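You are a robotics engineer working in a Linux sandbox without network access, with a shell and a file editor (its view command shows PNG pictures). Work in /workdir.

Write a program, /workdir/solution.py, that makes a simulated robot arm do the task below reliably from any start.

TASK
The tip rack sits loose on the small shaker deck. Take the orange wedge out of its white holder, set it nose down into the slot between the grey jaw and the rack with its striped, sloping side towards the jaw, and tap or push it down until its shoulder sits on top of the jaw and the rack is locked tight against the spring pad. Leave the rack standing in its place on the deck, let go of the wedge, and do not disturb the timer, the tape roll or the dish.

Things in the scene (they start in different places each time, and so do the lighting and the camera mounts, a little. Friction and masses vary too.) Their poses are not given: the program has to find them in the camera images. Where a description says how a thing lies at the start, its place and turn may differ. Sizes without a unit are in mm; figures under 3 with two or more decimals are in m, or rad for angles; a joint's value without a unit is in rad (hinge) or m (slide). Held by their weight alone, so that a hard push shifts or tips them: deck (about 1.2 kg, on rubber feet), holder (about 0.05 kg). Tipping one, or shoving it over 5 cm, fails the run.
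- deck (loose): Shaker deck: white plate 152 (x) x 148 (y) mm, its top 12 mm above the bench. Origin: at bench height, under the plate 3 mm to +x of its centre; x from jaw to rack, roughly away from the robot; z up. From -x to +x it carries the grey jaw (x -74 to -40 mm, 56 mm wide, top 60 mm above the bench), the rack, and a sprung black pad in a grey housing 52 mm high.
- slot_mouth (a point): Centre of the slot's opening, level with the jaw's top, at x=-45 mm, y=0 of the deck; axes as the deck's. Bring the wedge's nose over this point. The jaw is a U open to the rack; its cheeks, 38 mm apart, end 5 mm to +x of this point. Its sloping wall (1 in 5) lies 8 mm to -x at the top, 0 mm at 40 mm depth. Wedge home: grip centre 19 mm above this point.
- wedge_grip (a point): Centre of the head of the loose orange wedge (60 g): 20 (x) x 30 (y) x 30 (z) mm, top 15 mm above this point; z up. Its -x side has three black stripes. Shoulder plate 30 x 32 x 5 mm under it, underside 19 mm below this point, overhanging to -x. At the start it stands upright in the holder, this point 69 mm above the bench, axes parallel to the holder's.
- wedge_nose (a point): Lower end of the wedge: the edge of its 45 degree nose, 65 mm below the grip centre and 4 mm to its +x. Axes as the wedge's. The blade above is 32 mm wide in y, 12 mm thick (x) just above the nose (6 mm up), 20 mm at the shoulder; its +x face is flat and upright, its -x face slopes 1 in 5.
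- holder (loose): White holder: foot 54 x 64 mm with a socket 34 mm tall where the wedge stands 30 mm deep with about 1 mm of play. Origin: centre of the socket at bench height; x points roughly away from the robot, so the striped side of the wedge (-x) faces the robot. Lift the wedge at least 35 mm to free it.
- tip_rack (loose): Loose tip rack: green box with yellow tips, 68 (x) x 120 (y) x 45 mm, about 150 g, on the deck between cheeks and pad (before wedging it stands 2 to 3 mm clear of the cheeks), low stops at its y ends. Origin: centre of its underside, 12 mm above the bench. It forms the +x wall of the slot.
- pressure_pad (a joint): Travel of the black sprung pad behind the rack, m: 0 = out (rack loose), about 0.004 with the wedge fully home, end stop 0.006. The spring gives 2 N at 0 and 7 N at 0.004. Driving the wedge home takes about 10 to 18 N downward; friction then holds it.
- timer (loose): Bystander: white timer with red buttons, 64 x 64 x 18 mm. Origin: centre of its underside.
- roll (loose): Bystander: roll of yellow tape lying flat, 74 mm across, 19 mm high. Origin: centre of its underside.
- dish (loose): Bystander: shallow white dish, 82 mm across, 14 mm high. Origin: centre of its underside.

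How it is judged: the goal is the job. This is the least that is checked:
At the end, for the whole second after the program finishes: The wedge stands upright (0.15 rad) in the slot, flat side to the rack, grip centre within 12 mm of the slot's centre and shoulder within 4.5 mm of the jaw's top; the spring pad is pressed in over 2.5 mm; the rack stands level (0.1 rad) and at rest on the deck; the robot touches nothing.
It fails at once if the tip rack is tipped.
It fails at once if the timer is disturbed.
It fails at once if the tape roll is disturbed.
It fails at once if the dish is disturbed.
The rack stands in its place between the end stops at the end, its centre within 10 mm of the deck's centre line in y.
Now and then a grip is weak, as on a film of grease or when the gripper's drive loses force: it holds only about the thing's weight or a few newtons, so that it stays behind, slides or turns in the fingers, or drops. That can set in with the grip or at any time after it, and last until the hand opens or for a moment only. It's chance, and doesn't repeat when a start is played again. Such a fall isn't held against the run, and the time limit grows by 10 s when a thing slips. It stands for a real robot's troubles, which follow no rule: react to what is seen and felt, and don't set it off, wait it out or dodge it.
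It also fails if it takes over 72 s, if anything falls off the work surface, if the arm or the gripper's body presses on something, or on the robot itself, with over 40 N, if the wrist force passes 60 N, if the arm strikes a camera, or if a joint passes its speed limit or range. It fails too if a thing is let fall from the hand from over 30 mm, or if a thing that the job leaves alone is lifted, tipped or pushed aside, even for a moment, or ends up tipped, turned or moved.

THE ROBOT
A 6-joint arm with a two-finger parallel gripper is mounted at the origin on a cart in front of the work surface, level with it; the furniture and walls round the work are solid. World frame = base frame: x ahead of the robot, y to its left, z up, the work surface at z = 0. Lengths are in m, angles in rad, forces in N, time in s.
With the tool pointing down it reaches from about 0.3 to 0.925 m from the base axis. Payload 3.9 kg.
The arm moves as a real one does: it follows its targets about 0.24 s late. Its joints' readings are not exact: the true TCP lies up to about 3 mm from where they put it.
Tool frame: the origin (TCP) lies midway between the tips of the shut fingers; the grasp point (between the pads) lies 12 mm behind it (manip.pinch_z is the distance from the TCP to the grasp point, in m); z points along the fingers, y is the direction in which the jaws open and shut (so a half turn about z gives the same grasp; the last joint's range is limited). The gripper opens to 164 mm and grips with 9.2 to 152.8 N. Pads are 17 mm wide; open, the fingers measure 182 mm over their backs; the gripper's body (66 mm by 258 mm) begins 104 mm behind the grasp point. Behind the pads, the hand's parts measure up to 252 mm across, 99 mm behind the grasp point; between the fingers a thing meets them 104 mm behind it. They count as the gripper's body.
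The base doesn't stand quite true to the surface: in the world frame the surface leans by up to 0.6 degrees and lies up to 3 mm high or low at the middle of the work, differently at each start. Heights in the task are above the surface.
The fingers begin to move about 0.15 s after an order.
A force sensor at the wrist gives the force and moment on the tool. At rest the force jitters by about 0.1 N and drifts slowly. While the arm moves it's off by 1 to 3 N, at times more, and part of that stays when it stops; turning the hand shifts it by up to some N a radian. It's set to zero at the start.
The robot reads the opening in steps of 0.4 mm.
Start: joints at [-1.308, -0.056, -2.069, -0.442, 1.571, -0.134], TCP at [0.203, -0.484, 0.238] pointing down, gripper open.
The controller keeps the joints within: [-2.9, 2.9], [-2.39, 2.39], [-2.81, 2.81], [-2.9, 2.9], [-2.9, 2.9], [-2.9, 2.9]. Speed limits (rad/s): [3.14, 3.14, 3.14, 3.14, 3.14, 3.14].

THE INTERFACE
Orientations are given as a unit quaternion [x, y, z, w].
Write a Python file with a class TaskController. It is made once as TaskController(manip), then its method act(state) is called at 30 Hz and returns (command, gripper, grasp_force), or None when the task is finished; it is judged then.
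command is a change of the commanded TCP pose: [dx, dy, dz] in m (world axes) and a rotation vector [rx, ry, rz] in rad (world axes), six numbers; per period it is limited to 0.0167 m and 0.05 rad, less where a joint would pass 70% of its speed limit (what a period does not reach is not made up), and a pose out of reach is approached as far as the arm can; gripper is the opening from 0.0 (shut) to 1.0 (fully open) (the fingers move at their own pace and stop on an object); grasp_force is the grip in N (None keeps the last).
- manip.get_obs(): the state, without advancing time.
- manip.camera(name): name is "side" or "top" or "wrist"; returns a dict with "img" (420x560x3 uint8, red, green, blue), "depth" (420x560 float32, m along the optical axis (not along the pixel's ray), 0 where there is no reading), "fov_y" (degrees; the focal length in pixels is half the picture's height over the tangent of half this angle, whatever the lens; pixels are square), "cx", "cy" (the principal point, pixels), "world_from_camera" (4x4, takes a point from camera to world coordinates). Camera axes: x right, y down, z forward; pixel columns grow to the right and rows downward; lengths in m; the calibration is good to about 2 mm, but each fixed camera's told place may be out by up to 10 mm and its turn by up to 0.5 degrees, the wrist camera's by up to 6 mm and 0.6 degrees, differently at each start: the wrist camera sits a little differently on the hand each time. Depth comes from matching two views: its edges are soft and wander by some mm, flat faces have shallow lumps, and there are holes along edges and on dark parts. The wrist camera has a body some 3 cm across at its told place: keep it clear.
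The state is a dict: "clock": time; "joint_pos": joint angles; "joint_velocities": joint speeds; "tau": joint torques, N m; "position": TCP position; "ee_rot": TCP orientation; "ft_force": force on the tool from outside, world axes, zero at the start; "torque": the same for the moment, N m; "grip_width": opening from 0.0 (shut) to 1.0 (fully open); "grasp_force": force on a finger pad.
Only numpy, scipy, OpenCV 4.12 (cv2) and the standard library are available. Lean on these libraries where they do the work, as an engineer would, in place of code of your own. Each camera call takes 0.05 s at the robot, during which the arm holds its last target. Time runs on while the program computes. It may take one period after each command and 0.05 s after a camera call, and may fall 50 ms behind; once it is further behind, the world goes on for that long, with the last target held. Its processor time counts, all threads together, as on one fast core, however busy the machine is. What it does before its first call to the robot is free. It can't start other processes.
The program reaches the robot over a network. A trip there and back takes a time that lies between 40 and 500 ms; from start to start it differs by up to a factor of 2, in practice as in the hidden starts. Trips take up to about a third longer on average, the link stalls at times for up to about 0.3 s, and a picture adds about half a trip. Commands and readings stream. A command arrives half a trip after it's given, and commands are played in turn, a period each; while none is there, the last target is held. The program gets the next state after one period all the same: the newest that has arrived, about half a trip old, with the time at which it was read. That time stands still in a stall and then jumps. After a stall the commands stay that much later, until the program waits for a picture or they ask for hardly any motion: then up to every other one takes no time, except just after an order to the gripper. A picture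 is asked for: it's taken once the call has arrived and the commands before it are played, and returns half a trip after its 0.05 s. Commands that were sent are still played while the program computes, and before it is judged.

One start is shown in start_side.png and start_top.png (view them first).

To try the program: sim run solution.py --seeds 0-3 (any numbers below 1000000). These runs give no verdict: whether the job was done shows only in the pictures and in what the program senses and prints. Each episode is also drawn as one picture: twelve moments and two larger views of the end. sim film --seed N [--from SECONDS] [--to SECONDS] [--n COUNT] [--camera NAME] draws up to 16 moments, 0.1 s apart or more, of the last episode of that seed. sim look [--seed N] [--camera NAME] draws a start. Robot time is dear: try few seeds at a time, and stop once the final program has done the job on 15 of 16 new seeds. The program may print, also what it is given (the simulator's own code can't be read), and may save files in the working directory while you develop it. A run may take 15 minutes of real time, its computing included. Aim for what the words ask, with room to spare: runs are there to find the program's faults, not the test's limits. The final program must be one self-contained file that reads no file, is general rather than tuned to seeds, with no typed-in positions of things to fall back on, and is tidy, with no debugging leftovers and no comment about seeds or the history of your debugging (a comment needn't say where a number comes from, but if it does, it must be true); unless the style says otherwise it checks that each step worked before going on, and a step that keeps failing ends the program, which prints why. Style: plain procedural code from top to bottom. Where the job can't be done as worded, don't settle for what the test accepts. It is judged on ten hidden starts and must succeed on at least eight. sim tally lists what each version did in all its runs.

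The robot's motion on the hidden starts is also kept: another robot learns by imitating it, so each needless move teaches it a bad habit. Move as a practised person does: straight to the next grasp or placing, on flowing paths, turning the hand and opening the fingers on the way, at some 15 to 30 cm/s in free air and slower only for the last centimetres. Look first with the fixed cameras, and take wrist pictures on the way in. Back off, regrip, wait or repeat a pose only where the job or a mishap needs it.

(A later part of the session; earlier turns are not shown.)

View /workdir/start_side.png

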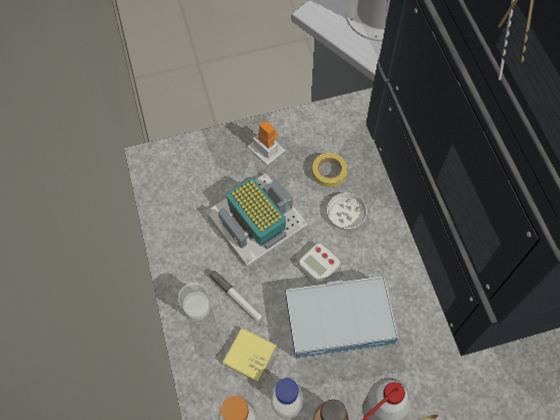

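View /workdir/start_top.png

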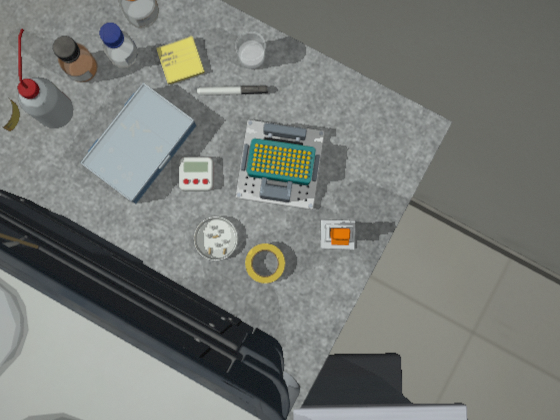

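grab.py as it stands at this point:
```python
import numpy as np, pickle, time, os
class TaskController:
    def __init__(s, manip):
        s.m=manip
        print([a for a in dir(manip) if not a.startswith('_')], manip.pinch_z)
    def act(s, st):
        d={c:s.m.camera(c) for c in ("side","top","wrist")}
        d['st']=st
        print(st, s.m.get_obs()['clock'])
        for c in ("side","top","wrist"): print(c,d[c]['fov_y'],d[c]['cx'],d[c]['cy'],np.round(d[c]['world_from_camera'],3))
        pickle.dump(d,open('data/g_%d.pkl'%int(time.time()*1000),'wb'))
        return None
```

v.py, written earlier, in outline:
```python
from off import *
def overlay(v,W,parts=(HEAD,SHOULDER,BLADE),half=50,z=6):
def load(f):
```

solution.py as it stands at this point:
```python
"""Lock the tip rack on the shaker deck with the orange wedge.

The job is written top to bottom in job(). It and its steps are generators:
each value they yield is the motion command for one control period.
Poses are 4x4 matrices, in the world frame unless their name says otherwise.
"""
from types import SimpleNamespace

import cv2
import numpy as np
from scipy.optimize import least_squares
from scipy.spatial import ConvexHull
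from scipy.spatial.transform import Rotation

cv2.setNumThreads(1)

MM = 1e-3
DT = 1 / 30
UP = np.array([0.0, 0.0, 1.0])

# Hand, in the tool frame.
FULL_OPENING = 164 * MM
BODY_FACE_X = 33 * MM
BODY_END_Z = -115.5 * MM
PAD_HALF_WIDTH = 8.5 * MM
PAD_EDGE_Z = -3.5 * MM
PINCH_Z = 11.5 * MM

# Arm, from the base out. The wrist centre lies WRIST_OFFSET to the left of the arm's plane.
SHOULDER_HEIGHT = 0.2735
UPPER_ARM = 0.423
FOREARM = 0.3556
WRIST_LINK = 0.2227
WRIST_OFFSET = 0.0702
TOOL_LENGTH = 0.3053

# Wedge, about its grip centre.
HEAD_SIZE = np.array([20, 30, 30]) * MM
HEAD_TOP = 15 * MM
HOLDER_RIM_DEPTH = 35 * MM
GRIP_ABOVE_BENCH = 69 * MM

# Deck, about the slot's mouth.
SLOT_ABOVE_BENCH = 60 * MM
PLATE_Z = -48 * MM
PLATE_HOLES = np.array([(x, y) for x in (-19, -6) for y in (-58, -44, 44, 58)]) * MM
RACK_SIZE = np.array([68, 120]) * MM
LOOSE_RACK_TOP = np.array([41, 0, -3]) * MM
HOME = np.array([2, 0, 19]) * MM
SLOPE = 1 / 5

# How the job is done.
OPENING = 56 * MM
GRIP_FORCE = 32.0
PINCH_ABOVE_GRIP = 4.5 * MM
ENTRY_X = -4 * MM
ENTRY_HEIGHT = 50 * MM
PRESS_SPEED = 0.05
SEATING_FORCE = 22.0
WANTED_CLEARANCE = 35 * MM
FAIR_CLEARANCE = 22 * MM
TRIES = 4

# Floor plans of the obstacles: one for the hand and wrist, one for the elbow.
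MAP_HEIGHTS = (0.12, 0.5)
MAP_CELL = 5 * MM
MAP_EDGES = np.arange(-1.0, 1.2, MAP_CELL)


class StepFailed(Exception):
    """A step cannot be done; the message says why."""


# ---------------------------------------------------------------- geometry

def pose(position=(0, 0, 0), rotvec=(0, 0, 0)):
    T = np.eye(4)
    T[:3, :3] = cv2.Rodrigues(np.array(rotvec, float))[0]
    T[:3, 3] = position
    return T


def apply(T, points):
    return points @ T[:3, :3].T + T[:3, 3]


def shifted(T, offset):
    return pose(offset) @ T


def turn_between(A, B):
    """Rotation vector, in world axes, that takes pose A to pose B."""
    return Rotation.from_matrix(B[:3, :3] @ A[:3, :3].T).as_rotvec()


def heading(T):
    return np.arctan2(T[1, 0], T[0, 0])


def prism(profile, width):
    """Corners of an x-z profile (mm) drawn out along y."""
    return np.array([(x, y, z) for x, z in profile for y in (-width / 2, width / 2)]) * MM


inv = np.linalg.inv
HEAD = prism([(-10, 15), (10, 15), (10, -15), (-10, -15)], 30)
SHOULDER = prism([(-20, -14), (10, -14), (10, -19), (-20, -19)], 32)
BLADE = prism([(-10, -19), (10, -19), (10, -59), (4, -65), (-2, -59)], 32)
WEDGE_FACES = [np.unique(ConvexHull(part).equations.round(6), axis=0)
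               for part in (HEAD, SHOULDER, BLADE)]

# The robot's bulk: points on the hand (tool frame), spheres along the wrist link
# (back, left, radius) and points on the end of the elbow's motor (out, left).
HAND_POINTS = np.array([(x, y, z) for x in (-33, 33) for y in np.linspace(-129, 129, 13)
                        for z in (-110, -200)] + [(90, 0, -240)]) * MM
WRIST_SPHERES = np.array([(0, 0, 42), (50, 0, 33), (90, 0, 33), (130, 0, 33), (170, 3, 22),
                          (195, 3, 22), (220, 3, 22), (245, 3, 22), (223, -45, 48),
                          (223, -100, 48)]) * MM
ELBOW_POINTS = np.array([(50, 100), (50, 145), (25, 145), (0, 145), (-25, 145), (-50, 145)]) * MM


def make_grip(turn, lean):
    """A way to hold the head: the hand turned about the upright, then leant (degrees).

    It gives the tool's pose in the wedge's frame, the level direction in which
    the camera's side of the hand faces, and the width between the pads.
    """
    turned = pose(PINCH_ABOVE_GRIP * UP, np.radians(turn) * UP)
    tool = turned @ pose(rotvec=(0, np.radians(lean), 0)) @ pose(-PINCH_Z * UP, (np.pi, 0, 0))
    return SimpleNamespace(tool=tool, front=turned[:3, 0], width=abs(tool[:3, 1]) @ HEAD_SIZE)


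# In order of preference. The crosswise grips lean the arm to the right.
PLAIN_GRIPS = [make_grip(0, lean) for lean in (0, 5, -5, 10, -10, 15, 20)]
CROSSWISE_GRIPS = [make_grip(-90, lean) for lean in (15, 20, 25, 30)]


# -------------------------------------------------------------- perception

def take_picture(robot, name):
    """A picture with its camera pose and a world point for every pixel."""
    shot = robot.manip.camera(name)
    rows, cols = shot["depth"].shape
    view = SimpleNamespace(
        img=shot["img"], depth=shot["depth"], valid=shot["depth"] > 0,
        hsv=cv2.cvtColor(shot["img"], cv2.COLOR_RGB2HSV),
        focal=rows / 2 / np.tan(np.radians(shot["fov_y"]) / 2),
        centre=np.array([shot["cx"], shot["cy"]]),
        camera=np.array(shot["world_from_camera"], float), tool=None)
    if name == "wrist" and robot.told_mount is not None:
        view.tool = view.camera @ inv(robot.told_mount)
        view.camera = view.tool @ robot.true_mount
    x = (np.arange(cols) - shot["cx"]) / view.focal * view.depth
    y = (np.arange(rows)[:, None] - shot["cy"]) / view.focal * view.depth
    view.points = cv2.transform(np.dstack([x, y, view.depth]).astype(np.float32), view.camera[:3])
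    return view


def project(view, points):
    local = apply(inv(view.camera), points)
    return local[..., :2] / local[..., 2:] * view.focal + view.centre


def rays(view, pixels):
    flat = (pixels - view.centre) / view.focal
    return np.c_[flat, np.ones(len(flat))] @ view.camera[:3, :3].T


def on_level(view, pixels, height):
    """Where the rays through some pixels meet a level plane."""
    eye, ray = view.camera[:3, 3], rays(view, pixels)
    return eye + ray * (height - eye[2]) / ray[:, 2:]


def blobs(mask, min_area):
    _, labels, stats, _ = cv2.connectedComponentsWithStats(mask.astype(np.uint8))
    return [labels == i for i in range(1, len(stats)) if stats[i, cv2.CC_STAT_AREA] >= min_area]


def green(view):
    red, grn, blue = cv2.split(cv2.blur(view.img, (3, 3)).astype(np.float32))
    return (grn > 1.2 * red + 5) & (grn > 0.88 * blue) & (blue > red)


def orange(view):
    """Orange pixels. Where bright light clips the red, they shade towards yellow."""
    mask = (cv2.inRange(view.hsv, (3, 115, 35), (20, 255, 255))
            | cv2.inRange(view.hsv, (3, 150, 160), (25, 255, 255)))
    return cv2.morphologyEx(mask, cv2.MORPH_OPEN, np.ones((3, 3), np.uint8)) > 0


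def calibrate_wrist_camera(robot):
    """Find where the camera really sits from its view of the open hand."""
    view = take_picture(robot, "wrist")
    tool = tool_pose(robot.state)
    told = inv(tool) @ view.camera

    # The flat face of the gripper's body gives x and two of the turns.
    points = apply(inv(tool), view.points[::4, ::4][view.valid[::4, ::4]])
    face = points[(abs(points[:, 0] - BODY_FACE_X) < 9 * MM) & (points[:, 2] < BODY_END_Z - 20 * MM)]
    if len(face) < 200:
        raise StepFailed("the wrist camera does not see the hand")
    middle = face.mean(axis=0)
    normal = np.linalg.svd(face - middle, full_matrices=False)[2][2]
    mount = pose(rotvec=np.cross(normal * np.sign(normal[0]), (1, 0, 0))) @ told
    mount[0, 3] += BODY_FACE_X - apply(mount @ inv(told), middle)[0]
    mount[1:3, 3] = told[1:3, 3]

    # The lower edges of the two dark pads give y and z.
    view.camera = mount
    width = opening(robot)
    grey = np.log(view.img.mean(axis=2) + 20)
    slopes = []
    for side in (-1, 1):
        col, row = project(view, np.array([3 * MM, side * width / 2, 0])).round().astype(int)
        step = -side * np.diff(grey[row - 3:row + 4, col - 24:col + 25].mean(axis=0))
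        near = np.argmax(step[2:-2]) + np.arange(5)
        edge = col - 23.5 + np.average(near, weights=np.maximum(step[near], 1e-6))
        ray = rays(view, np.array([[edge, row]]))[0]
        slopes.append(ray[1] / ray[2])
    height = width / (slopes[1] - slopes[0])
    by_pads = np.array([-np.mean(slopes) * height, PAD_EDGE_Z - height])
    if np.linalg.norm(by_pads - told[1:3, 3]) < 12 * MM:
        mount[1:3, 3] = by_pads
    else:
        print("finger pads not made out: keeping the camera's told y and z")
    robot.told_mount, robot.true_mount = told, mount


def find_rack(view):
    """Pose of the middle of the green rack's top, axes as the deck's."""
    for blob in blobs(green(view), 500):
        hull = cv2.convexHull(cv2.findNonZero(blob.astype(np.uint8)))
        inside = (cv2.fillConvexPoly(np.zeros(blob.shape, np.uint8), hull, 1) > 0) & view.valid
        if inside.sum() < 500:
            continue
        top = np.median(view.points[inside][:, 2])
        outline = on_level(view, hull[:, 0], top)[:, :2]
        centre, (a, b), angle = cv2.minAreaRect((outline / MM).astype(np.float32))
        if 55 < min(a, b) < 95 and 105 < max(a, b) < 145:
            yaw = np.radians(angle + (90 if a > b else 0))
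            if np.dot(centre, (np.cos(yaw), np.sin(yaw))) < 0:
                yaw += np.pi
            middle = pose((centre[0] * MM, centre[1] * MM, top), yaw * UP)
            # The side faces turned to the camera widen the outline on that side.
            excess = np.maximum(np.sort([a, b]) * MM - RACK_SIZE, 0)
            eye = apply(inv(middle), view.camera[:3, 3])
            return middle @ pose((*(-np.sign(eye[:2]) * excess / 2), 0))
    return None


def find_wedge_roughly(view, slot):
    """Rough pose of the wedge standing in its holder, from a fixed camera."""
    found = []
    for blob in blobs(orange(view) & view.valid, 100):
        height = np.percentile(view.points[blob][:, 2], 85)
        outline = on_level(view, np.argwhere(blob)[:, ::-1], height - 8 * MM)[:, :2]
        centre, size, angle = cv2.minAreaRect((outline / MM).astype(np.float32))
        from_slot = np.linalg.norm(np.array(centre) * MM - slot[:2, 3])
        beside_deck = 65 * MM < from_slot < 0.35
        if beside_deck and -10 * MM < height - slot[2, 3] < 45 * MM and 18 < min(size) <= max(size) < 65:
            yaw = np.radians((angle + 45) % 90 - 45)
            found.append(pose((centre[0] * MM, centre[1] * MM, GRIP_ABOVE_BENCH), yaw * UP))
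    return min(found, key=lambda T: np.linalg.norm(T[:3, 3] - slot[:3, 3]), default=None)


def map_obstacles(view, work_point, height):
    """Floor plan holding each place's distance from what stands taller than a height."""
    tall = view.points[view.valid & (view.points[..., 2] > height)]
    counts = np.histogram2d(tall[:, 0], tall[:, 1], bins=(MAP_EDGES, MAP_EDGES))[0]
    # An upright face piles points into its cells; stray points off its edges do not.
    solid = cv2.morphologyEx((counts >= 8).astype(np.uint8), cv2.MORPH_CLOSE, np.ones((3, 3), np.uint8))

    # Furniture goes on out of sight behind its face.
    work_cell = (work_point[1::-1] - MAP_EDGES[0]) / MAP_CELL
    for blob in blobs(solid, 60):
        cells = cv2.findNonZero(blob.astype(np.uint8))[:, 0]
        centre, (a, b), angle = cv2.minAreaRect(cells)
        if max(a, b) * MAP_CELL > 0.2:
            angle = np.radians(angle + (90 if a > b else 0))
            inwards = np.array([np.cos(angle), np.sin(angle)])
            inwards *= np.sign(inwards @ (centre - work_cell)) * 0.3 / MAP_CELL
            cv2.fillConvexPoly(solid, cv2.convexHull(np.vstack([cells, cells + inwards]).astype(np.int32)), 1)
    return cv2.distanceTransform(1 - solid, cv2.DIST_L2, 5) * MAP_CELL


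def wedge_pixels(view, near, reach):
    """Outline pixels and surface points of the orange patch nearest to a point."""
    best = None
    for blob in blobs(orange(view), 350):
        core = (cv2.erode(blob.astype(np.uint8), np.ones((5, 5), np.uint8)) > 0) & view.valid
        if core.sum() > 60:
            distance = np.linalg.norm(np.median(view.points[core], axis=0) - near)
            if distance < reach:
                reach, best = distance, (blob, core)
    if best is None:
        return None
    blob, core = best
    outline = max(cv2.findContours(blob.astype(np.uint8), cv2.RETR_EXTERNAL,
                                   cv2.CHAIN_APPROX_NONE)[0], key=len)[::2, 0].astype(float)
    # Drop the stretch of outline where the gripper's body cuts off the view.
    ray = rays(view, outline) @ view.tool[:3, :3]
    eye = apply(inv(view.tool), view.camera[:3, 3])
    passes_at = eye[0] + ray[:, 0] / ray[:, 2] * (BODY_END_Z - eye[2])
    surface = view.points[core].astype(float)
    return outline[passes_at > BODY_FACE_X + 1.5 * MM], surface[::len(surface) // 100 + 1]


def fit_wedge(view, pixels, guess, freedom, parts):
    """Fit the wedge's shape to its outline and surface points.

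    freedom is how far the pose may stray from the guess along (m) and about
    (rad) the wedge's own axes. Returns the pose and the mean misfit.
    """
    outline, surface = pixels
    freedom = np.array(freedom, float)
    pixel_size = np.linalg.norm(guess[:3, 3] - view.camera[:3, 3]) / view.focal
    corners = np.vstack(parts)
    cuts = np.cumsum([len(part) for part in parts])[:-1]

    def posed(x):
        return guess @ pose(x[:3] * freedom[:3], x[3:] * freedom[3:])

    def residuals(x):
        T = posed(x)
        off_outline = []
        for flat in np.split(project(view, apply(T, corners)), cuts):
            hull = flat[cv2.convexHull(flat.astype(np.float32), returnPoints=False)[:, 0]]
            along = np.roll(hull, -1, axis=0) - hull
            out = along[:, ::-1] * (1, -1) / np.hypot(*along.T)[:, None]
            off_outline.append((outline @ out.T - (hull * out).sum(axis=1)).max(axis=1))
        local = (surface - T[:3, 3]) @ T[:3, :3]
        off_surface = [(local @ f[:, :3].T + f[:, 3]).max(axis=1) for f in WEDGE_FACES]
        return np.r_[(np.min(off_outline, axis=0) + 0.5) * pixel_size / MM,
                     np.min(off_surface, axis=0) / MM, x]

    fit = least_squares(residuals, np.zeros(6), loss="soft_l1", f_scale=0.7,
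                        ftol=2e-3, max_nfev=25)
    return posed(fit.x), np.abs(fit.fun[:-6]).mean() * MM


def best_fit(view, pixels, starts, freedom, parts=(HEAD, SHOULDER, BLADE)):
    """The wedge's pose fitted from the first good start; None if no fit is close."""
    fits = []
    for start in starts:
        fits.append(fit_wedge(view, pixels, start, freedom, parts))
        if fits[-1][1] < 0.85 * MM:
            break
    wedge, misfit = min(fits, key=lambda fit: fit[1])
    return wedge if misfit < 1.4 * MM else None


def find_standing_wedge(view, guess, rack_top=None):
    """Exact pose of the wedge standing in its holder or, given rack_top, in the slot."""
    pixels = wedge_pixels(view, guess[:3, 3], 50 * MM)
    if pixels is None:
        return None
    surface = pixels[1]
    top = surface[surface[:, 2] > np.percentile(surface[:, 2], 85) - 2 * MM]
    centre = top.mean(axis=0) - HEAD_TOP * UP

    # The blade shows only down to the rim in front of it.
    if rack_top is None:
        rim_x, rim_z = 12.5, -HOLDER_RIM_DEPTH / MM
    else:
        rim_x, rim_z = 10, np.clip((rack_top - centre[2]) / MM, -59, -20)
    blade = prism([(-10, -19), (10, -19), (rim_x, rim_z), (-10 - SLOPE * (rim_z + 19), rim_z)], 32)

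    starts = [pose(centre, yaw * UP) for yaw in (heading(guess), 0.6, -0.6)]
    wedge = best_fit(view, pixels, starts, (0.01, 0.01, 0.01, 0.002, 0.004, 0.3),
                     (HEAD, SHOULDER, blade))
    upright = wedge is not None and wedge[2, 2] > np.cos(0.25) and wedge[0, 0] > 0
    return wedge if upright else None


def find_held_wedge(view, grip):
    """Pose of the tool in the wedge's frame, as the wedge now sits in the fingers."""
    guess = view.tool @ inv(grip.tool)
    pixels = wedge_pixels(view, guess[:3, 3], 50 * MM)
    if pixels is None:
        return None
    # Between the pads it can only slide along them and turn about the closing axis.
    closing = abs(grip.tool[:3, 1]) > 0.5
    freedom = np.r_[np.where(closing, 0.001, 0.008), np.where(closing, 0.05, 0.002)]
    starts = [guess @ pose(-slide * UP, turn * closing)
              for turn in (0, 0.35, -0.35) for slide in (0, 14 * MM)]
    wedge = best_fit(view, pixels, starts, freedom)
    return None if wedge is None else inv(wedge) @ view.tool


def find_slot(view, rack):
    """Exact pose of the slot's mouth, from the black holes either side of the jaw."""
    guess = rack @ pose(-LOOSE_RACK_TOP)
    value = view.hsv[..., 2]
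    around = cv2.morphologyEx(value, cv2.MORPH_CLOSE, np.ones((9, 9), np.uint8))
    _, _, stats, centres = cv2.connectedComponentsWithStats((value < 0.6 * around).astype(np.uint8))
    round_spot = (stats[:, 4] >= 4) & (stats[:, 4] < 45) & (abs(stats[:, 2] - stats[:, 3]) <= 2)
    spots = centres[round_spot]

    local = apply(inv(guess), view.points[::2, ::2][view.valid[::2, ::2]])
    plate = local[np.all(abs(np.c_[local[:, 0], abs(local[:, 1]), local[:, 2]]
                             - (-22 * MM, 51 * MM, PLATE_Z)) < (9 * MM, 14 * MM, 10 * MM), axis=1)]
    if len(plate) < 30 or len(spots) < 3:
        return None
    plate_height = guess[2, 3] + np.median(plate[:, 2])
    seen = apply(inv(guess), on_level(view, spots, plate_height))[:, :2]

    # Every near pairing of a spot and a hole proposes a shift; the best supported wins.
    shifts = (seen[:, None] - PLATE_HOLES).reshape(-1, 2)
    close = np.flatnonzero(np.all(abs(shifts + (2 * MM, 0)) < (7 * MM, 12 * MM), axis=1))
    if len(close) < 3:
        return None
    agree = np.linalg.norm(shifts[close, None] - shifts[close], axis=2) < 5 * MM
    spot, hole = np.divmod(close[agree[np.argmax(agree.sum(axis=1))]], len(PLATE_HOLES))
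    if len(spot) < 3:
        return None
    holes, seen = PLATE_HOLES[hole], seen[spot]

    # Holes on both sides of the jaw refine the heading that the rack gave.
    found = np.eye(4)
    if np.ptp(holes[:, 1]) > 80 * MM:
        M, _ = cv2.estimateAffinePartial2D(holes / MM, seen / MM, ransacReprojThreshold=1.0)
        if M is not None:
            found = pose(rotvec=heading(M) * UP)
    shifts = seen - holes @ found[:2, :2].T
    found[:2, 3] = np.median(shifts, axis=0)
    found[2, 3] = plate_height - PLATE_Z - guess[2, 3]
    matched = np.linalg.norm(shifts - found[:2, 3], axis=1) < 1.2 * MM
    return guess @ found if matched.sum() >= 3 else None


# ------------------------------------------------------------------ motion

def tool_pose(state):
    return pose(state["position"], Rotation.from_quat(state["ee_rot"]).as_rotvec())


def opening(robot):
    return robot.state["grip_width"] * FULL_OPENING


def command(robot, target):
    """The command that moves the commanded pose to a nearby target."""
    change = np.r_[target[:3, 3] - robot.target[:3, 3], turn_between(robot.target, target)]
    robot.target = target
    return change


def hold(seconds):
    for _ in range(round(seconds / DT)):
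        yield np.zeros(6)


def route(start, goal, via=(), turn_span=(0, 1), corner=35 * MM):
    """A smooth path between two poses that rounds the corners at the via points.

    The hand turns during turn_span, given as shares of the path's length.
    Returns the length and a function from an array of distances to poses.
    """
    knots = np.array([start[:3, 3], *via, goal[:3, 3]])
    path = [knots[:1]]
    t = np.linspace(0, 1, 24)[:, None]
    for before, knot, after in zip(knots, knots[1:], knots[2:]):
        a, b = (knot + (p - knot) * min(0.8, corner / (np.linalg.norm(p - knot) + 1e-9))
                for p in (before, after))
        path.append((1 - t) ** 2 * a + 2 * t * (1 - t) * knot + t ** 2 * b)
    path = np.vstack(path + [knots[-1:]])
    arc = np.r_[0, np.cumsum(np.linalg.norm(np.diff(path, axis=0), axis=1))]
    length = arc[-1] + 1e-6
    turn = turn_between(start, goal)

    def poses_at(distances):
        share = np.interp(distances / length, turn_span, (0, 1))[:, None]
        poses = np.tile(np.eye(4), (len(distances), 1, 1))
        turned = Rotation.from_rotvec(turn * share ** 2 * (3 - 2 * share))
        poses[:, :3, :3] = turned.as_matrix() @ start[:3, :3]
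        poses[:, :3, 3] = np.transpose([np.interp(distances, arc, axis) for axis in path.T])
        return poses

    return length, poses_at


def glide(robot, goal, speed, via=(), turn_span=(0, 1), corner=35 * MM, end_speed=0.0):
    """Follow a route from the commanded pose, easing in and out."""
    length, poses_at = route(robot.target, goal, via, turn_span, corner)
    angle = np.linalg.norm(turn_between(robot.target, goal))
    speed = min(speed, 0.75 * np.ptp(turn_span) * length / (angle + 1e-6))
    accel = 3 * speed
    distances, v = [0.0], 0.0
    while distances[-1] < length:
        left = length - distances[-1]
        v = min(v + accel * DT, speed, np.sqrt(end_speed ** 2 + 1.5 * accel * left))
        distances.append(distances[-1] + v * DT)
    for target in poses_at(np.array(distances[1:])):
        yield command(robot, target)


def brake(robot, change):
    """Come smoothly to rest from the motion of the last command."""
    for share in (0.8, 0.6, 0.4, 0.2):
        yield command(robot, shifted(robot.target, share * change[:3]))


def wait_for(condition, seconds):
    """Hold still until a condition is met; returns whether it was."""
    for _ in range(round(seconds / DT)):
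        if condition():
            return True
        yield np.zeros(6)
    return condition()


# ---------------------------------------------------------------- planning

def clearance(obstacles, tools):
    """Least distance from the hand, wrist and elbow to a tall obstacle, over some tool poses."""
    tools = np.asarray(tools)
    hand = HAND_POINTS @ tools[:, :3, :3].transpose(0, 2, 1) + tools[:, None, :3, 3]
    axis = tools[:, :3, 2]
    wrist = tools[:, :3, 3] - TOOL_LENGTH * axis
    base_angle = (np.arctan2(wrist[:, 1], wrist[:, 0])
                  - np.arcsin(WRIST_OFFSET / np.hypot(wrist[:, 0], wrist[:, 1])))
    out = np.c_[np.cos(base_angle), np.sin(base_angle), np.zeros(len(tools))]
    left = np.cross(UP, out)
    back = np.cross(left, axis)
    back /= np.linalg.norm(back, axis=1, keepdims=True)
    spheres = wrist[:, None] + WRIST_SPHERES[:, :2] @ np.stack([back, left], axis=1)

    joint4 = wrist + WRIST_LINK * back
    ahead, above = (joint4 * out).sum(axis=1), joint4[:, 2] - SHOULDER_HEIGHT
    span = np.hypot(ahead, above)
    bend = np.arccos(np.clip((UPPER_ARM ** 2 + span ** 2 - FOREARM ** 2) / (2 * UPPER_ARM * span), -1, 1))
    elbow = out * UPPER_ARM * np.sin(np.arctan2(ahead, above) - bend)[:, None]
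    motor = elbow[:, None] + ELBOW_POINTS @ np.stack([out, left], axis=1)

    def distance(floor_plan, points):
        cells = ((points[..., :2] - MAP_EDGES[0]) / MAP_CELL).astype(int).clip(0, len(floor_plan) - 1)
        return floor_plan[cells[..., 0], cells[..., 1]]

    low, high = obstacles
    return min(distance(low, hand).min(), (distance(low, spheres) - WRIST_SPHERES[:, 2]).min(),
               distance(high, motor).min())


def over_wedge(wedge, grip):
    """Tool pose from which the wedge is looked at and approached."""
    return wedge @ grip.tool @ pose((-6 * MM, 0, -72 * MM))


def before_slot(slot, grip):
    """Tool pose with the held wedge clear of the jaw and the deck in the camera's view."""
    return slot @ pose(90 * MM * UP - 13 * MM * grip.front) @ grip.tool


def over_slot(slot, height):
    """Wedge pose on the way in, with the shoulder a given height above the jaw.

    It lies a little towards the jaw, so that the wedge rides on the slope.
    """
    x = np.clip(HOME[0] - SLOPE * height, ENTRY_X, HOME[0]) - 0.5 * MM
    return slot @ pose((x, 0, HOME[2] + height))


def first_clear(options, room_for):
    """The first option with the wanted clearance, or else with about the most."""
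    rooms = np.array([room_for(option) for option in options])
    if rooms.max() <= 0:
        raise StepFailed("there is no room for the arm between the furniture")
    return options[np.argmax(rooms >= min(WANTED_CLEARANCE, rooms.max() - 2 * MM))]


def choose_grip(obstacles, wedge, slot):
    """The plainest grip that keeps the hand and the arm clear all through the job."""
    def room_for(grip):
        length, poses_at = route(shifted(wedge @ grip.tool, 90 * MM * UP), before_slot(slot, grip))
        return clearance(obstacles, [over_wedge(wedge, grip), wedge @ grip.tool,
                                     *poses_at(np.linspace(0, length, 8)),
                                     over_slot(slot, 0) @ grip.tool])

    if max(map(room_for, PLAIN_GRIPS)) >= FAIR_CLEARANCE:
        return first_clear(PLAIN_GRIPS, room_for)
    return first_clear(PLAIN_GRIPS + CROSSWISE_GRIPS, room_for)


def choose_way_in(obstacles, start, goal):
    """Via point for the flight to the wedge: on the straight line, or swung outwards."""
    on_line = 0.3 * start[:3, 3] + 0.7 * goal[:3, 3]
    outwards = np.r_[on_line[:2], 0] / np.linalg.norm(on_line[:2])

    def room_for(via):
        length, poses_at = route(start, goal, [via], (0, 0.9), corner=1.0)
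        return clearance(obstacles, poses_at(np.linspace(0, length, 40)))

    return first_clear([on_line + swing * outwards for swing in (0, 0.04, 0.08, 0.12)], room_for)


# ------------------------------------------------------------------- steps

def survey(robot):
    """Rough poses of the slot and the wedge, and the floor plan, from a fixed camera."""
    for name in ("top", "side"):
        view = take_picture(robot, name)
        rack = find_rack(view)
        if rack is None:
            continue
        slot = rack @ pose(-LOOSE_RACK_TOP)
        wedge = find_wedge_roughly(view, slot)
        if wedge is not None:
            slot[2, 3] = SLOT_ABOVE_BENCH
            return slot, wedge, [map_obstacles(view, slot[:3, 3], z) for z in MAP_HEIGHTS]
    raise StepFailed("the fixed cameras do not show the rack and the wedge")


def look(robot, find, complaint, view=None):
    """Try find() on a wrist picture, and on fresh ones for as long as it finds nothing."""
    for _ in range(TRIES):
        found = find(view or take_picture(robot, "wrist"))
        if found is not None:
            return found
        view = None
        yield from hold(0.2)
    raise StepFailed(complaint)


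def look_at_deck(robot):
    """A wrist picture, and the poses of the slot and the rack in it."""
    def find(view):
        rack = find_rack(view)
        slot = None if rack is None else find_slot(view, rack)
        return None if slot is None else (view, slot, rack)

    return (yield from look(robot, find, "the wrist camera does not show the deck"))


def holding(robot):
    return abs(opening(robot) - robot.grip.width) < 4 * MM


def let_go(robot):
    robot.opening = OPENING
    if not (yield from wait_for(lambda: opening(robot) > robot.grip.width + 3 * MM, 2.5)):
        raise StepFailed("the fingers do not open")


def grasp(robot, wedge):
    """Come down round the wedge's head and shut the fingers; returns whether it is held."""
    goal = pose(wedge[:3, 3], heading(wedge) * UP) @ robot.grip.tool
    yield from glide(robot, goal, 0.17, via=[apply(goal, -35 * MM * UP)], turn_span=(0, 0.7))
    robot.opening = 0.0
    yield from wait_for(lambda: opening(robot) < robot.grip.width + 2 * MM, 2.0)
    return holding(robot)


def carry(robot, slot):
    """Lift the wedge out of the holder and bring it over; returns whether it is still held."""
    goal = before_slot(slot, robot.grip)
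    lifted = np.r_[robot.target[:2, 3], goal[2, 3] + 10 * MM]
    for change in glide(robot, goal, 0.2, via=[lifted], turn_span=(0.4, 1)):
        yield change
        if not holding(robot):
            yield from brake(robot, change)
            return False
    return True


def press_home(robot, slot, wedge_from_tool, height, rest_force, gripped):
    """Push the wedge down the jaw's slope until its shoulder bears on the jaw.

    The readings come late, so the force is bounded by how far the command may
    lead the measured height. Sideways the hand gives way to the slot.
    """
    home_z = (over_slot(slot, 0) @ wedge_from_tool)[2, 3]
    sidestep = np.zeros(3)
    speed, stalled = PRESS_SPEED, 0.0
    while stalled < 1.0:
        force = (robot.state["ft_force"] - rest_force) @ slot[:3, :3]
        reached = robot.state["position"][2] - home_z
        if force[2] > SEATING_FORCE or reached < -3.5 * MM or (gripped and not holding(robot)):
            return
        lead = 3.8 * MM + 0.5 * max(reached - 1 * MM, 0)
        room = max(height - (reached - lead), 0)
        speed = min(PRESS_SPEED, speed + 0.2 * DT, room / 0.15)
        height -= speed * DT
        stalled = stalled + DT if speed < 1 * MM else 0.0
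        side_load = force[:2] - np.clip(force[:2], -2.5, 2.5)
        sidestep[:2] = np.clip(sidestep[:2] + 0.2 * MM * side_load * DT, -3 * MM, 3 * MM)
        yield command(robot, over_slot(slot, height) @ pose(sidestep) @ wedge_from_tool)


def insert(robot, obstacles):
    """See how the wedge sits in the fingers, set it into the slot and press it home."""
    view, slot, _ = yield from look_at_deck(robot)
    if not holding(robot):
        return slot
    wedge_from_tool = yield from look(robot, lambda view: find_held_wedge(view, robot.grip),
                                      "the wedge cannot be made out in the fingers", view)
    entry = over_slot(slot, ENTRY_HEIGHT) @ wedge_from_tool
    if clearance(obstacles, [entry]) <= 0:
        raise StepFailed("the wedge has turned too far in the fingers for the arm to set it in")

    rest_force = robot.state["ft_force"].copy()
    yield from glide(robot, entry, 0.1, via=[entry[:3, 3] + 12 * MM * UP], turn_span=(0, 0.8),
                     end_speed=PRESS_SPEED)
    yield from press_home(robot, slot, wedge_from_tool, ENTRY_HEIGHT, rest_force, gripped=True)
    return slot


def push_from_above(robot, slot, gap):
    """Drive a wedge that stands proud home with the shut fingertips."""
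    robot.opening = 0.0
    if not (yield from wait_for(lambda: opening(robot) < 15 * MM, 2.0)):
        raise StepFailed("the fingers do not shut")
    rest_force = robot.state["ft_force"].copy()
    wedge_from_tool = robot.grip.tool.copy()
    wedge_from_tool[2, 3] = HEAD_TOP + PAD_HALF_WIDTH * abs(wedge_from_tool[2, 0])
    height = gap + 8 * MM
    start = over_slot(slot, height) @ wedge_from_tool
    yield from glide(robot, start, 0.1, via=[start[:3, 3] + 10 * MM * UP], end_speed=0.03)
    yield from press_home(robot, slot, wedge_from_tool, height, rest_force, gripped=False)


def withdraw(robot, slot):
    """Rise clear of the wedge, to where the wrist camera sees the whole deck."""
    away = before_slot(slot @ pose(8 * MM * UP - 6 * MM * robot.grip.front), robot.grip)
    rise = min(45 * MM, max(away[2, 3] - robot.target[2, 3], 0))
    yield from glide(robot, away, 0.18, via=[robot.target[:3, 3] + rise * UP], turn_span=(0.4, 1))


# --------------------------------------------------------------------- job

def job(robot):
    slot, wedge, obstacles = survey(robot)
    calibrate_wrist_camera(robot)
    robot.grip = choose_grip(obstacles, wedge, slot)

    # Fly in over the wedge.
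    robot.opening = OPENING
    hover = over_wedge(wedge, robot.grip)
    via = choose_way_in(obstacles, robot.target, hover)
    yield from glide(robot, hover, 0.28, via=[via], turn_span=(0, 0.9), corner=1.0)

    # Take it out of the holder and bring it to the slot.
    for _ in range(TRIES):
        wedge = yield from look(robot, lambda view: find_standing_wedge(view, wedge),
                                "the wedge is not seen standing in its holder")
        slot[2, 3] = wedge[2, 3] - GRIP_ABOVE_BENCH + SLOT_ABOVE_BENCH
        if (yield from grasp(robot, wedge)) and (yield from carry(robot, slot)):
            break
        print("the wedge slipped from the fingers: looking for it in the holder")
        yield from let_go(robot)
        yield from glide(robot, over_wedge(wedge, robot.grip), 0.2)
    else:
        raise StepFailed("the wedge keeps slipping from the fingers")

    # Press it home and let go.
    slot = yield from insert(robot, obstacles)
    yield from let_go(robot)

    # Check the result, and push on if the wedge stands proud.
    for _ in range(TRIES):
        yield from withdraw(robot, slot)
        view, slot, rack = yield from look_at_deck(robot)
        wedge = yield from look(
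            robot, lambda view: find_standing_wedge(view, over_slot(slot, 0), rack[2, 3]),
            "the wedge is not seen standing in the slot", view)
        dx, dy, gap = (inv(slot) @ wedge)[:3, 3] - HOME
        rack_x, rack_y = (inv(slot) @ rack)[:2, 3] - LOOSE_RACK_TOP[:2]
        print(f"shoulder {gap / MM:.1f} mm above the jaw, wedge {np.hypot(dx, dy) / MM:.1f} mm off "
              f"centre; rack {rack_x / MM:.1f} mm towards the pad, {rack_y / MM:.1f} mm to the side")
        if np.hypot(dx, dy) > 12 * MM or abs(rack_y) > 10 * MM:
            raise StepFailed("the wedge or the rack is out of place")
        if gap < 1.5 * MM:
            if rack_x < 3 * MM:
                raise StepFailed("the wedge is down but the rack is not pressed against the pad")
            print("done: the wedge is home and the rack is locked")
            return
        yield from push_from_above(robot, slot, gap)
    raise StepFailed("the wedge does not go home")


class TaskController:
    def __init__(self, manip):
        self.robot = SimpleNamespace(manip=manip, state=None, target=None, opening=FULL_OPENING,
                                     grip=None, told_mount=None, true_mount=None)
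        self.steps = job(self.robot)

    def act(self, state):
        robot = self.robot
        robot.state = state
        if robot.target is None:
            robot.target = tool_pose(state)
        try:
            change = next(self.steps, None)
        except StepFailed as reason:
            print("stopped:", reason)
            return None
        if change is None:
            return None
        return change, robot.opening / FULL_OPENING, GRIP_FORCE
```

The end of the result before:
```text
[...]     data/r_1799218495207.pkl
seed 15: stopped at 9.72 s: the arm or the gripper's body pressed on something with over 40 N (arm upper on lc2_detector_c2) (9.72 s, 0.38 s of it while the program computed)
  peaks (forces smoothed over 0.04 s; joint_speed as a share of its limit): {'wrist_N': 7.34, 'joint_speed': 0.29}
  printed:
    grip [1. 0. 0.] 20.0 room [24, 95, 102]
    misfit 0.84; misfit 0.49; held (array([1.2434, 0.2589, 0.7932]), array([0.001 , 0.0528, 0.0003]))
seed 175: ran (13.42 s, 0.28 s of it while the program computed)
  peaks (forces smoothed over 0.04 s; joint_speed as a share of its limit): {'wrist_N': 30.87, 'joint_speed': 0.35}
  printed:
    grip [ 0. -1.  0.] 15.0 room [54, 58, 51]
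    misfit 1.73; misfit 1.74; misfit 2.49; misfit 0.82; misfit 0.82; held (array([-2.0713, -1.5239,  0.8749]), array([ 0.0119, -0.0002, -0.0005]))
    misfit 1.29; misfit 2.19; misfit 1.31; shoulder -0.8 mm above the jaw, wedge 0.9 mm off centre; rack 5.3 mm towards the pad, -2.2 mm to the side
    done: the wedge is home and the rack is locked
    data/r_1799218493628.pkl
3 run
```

```bash
cd /workdir; sim run grab.py --seeds 15 >/dev/null; cat > m.py <<'E'
from v import *
import solution
poly=np.float32([[.43,.45],[.30,.225],[.283,.192],[.268,.179],[.25,.175],[.23,.178],[.2,.192],[.1,.245]])
ims=[]
r=mk();r.manip.d=pickle.load(open(sorted(glob.glob('data/g_*.pkl'))[-1],'rb'));rs=[r]+[load(f)[0] for f in sorted(glob.glob('data/r_*.pkl'))[-11:]]
for r in rs:
    v=take_picture(r,'top');p=v.points[v.valid];p=p[p[:,2]>.05];p=p[np.argsort(p[:,2])];im=np.zeros((400,400,3),'u1')
    f=lambda p:np.c_[(.33-p[:,1])*2000,(.37-p[:,0])*2000].astype(int)
    q=f(p);ok=(q>=0).all(1)&(q<399).all(1);col=cv2.applyColorMap(np.clip(p[:,2:]/.9*255,0,255).astype('u1'),cv2.COLORMAP_TURBO)[:,0]
    for a,b in((0,0),(0,1),(1,0),(1,1)): im[q[ok,1]+a,q[ok,0]+b]=col[ok]
    cv2.polylines(im,[f(poly).astype(np.int32)],False,(255,255,255));ims.append(im)
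cv2.imwrite('a.png',np.vstack([np.hstack(ims[:4]),np.hstack(ims[4:8]),np.hstack(ims[8:])]))
last=[];o=solution.fit_wedge
def fw(v,px,g,fr,parts):
    x=o(v,px,g,fr,parts);last.append((x[1],x[0],parts));return x
solution.fit_wedge=fw;ims=[]
for f in sorted(glob.glob('data/r_*.pkl'))[-2:]:
    r,V,n,log=load(f);s,w,fp=survey(r);g=choose_grip(fp,w,s);row=[]
    for i in (1,2,3):
        v=V(i);last.clear()
        if i==1: find_standing_wedge(v,w)
        if i==2: find_held_wedge(v,g)
        if i==3: k=find_rack(v);S=find_slot(v,k);find_standing_wedge(v,over_slot(S,0),k[2,3])
        b=min(last,key=lambda x:x[0]);row.append(overlay(v,b[1],b[2]))
    ims.append(np.hstack(row))
cv2.imwrite('b.png',np.vstack(ims))
E
python3 m.py
```

View /workdir/a.png

View /workdir/b.png

```text
Traceback (most recent call last):
  File "/workdir/m.py", line 24, in <module>
    b=min(last,key=lambda x:x[0]);row.append(overlay(v,b[1],b[2]))
ValueError: min() iterable argument is empty
```

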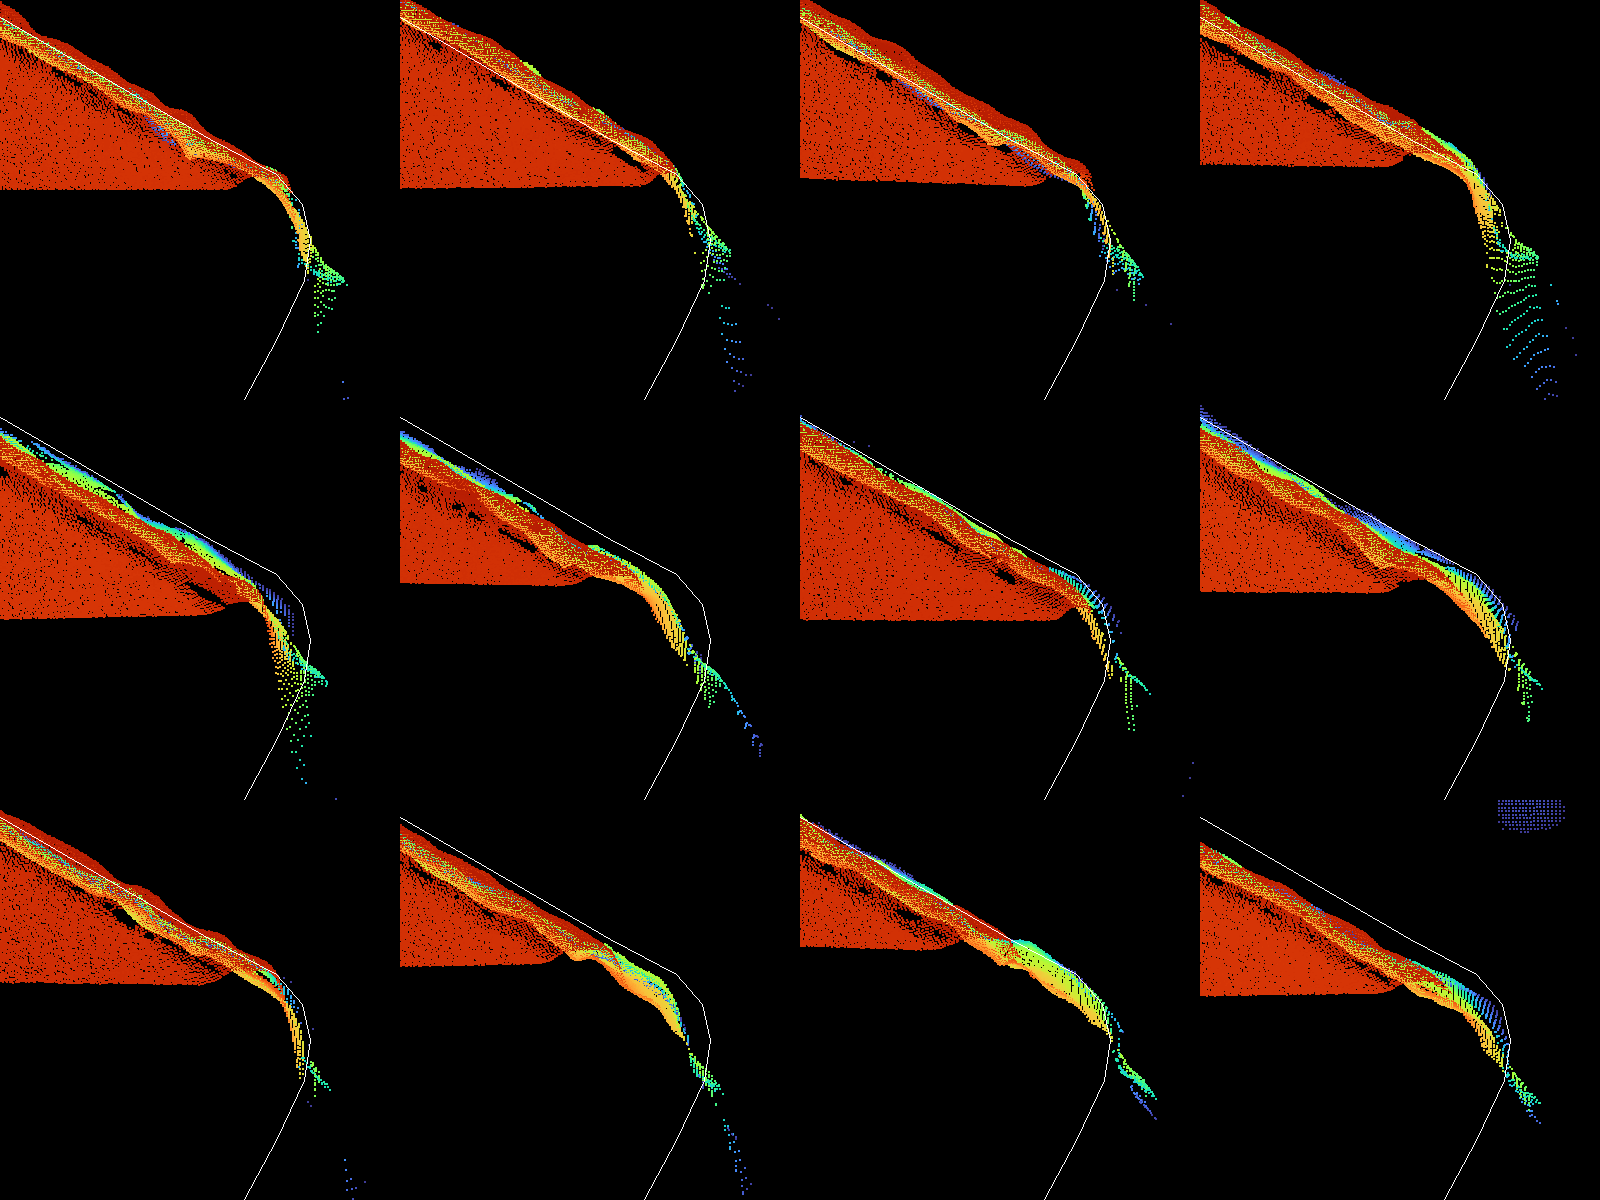

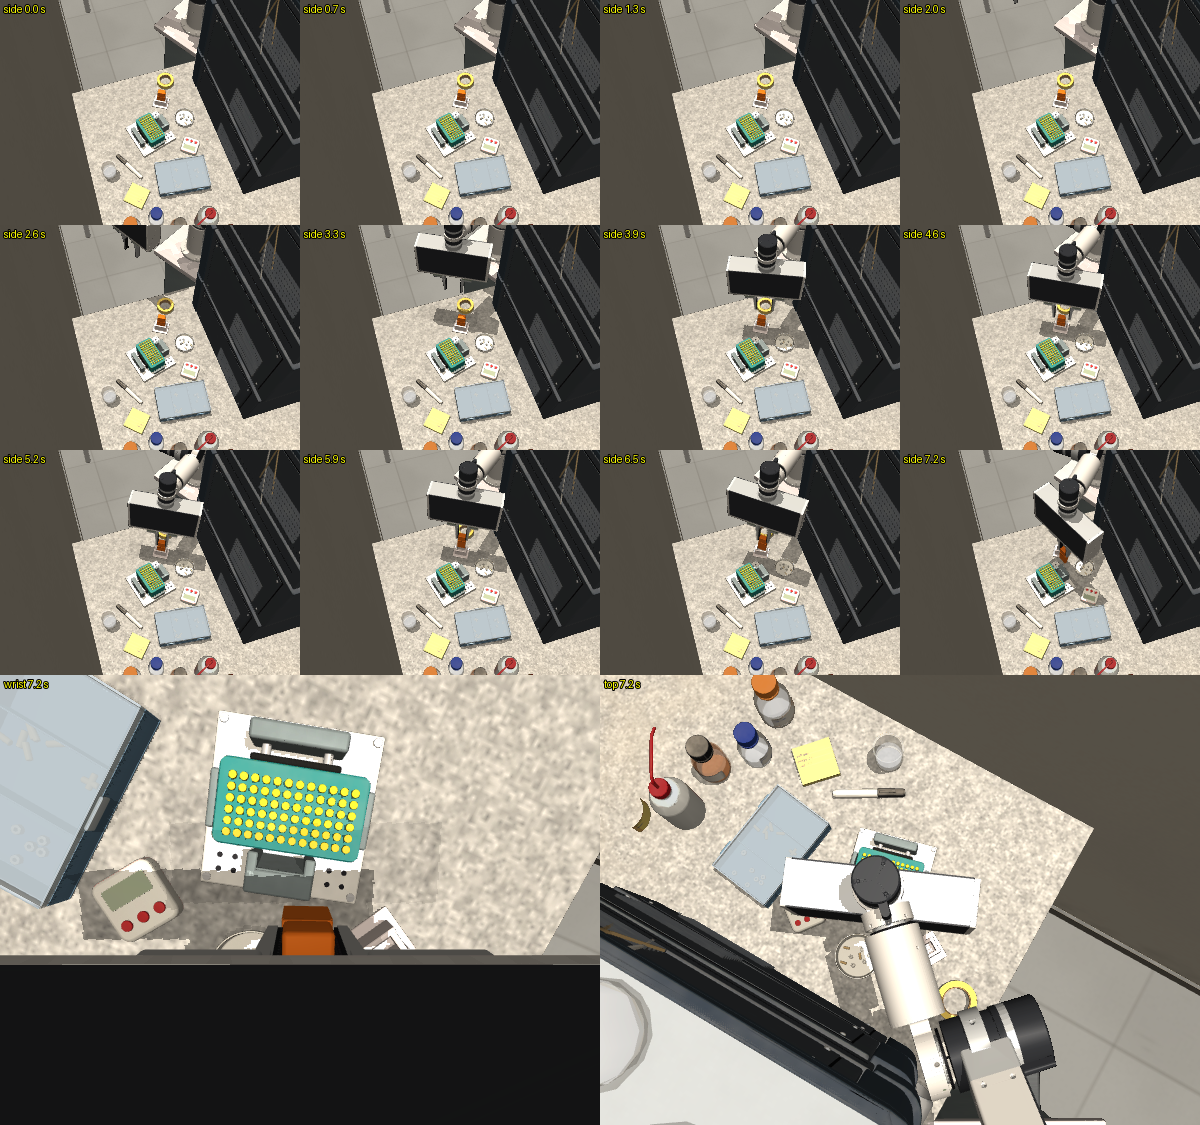

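```bash
cd /workdir; python3 - <<'E'
s=open('solution.py').read()
def rep(a,b):
    global s
    assert s.count(a)==1,a
    s=s.replace(a,b)
def between(a,b,new):
    global s
    i=s.index(a);j=s.index(b,i);s=s[:i]+new+s[j:]
between("def map_obstacles","def wedge_pixels",'''def map_obstacles(view, work_point):
    """Floor plans, for the hand and for the elbow, of the distance to walls and furniture."""
    points = view.points[view.valid]

    def occupied(heights, least):
        # An upright face piles points into its cells; stray points off its edges do not.
        band = points[(points[:, 2] > heights[0]) & (points[:, 2] < heights[1])]
        counts = np.histogram2d(band[:, 0], band[:, 1], bins=(MAP_EDGES, MAP_EDGES))[0]
        return (counts >= least).astype(np.uint8)

    low, high = occupied(HAND_HEIGHTS, 6), occupied(ELBOW_HEIGHTS, 3)

    # Furniture goes on out of sight behind its face.
    work_cell = (work_point[1::-1] - MAP_EDGES[0]) / MAP_CELL
    for blob in blobs(cv2.dilate(low, np.ones((5, 5), np.uint8)), 200):
        centre, (a, b), angle = cv2.minAreaRect(cv2.findNonZero(blob.astype(np.uint8)))
        if max(a, b) * MAP_CELL < 0.2:
            continue
        angle = np.radians(angle + (90 if a > b else 0))
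        inwards = np.array([np.cos(angle), np.sin(angle)])
        inwards *= np.sign(inwards @ (centre - work_cell)) * 0.3 / MAP_CELL
        for solid in (low, high):
            cells = cv2.findNonZero(solid & blob)
            if cells is not None:
                outline = cv2.convexHull(np.vstack([cells, cells + inwards]).astype(np.int32))
                cv2.fillConvexPoly(solid, outline, 1)
    return [cv2.distanceTransform(1 - solid, cv2.DIST_L2, 5) * MAP_CELL for solid in (low, high)]


''')
rep("[map_obstacles(view, slot[:3, 3], z) for z in MAP_HEIGHTS]","map_obstacles(view, slot[:3, 3])")
rep("MAP_HEIGHTS = (0.12, 0.5)\n","HAND_HEIGHTS = (0.12, 0.75)\nELBOW_HEIGHTS = (0.47, 0.75)\n")
open('solution.py','w').write(s)
t=open('m.py').read()
t=t.replace("g=choose_grip(fp,w,s);row=[]","g=min(CROSSWISE_GRIPS,key=lambda g:abs(V(2).tool[2,2]-g.tool[2,2]));row=[]")
i=t.index("ims=[]");j=t.index("last=[]")
t=t[:i]+'''r=mk();r.manip.d=pickle.load(open(sorted(glob.glob('data/g_*.pkl'))[-1],'rb'));rs=[r]+[load(f)[0] for f in sorted(glob.glob('data/r_*.pkl'))];ims=[]
for r in rs:
    s,w,fp=survey(r);g=choose_grip(fp,w,s);c=lambda m,p:round(m[int((p[0]+1)/.005),int((p[1]+1)/.005)]*1e3)
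    print('true 40/42:',c(fp[1],(.18,.157)),c(fp[1],(.23,.136)),'low',c(fp[0],(.233,.115)),'grip',g.width.round(2),np.degrees(np.arcsin(-g.tool[2,0])).round(),[round(clearance(fp,[T@g.tool])*1e3) for T in (w,over_slot(s,.07),over_slot(s,0))])
    ims.append(np.dstack([(m[190:380,130:300]==0)*255 for m in (fp[0],fp[1],fp[1])]).astype('u1')[::-1,::-1])
cv2.imwrite('a.png',np.vstack([np.hstack(ims[:11]),np.hstack(ims[-11:])]))
'''+t[j:]
open('m.py','w').write(t)
E
rm a.png b.png; python3 m.py
```

View /workdir/a.png

View /workdir/b.png

```text
true 40/42: 47 37 low 45 grip 0.02 15.0 [57, 32, 18]
true 40/42: 55 51 low 55 grip 0.03 -0.0 [75, 49, 44]
true 40/42: 55 44 low 40 grip 0.03 -0.0 [74, 69, 49]
true 40/42: 36 30 low 35 grip 0.03 -0.0 [51, 57, 27]
true 40/42: 49 38 low 40 grip 0.02 30.0 [53, 57, 25]
true 40/42: 68 55 low 44 grip 0.03 10.0 [72, 59, 53]
true 40/42: 42 32 low 41 grip 0.03 -0.0 [44, 58, 29]
true 40/42: 36 30 low 40 grip 0.03 10.0 [40, 73, 44]
true 40/42: 43 40 low 40 grip 0.03 -5.0 [27, 84, 56]
true 40/42: 61 49 low 52 grip 0.03 -0.0 [93, 71, 44]
true 40/42: 39 31 low 40 grip 0.02 20.0 [71, 68, 36]
true 40/42: 61 49 low 52 grip 0.03 -0.0 [93, 71, 44]
true 40/42: 51 42 low 45 grip 0.03 5.0 [38, 61, 35]
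true 40/42: 54 47 low 46 grip 0.03 -0.0 [65, 77, 53]
true 40/42: 49 45 low 50 grip 0.03 10.0 [76, 45, 32]
true 40/42: 60 52 low 44 grip 0.03 -0.0 [73, 49, 51]
true 40/42: 40 35 low 40 grip 0.03 10.0 [38, 39, 25]
true 40/42: 49 41 low 45 grip 0.03 15.0 [61, 45, 44]
true 40/42: 50 41 low 50 grip 0.02 15.0 [80, 51, 47]
true 40/42: 62 53 low 55 grip 0.03 10.0 [23, 38, 33]
true 40/42: 55 44 low 37 grip 0.02 15.0 [48, 55, 54]
true 40/42: 49 41 low 47 grip 0.02 30.0 [47, 71, 40]
Traceback (most recent call last):
  File "/workdir/m.py", line 21, in <module>
    b=min(last,key=lambda x:x[0]);row.append(overlay(v,b[1],b[2]))
ValueError: min() iterable argument is empty
```

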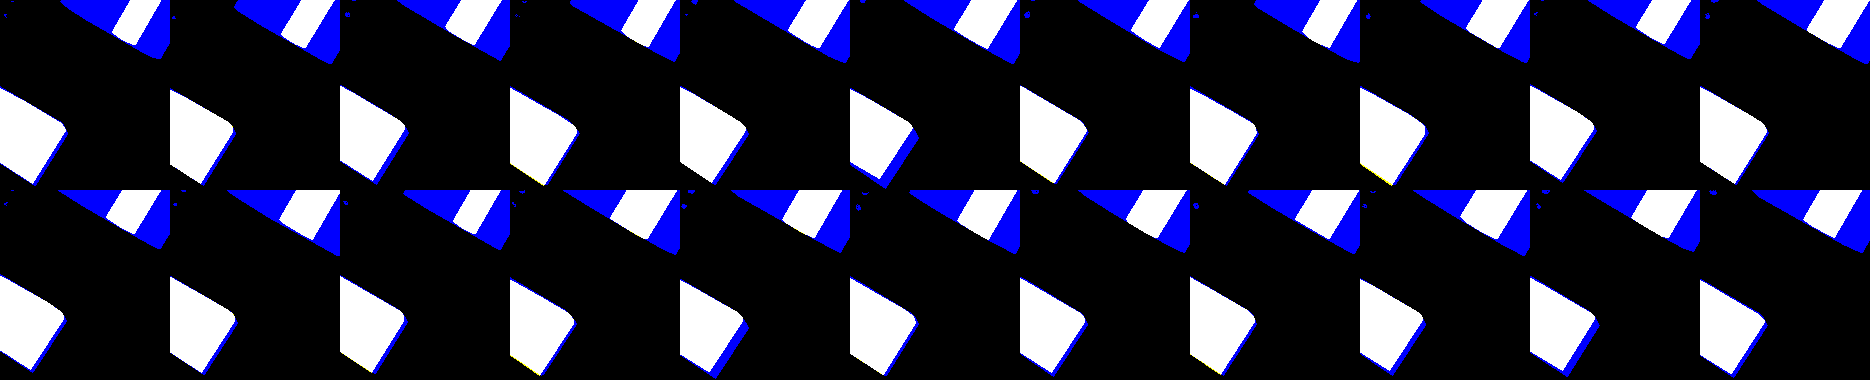

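```text
The path /workdir/b.png does not exist. Please provide a valid path.
```

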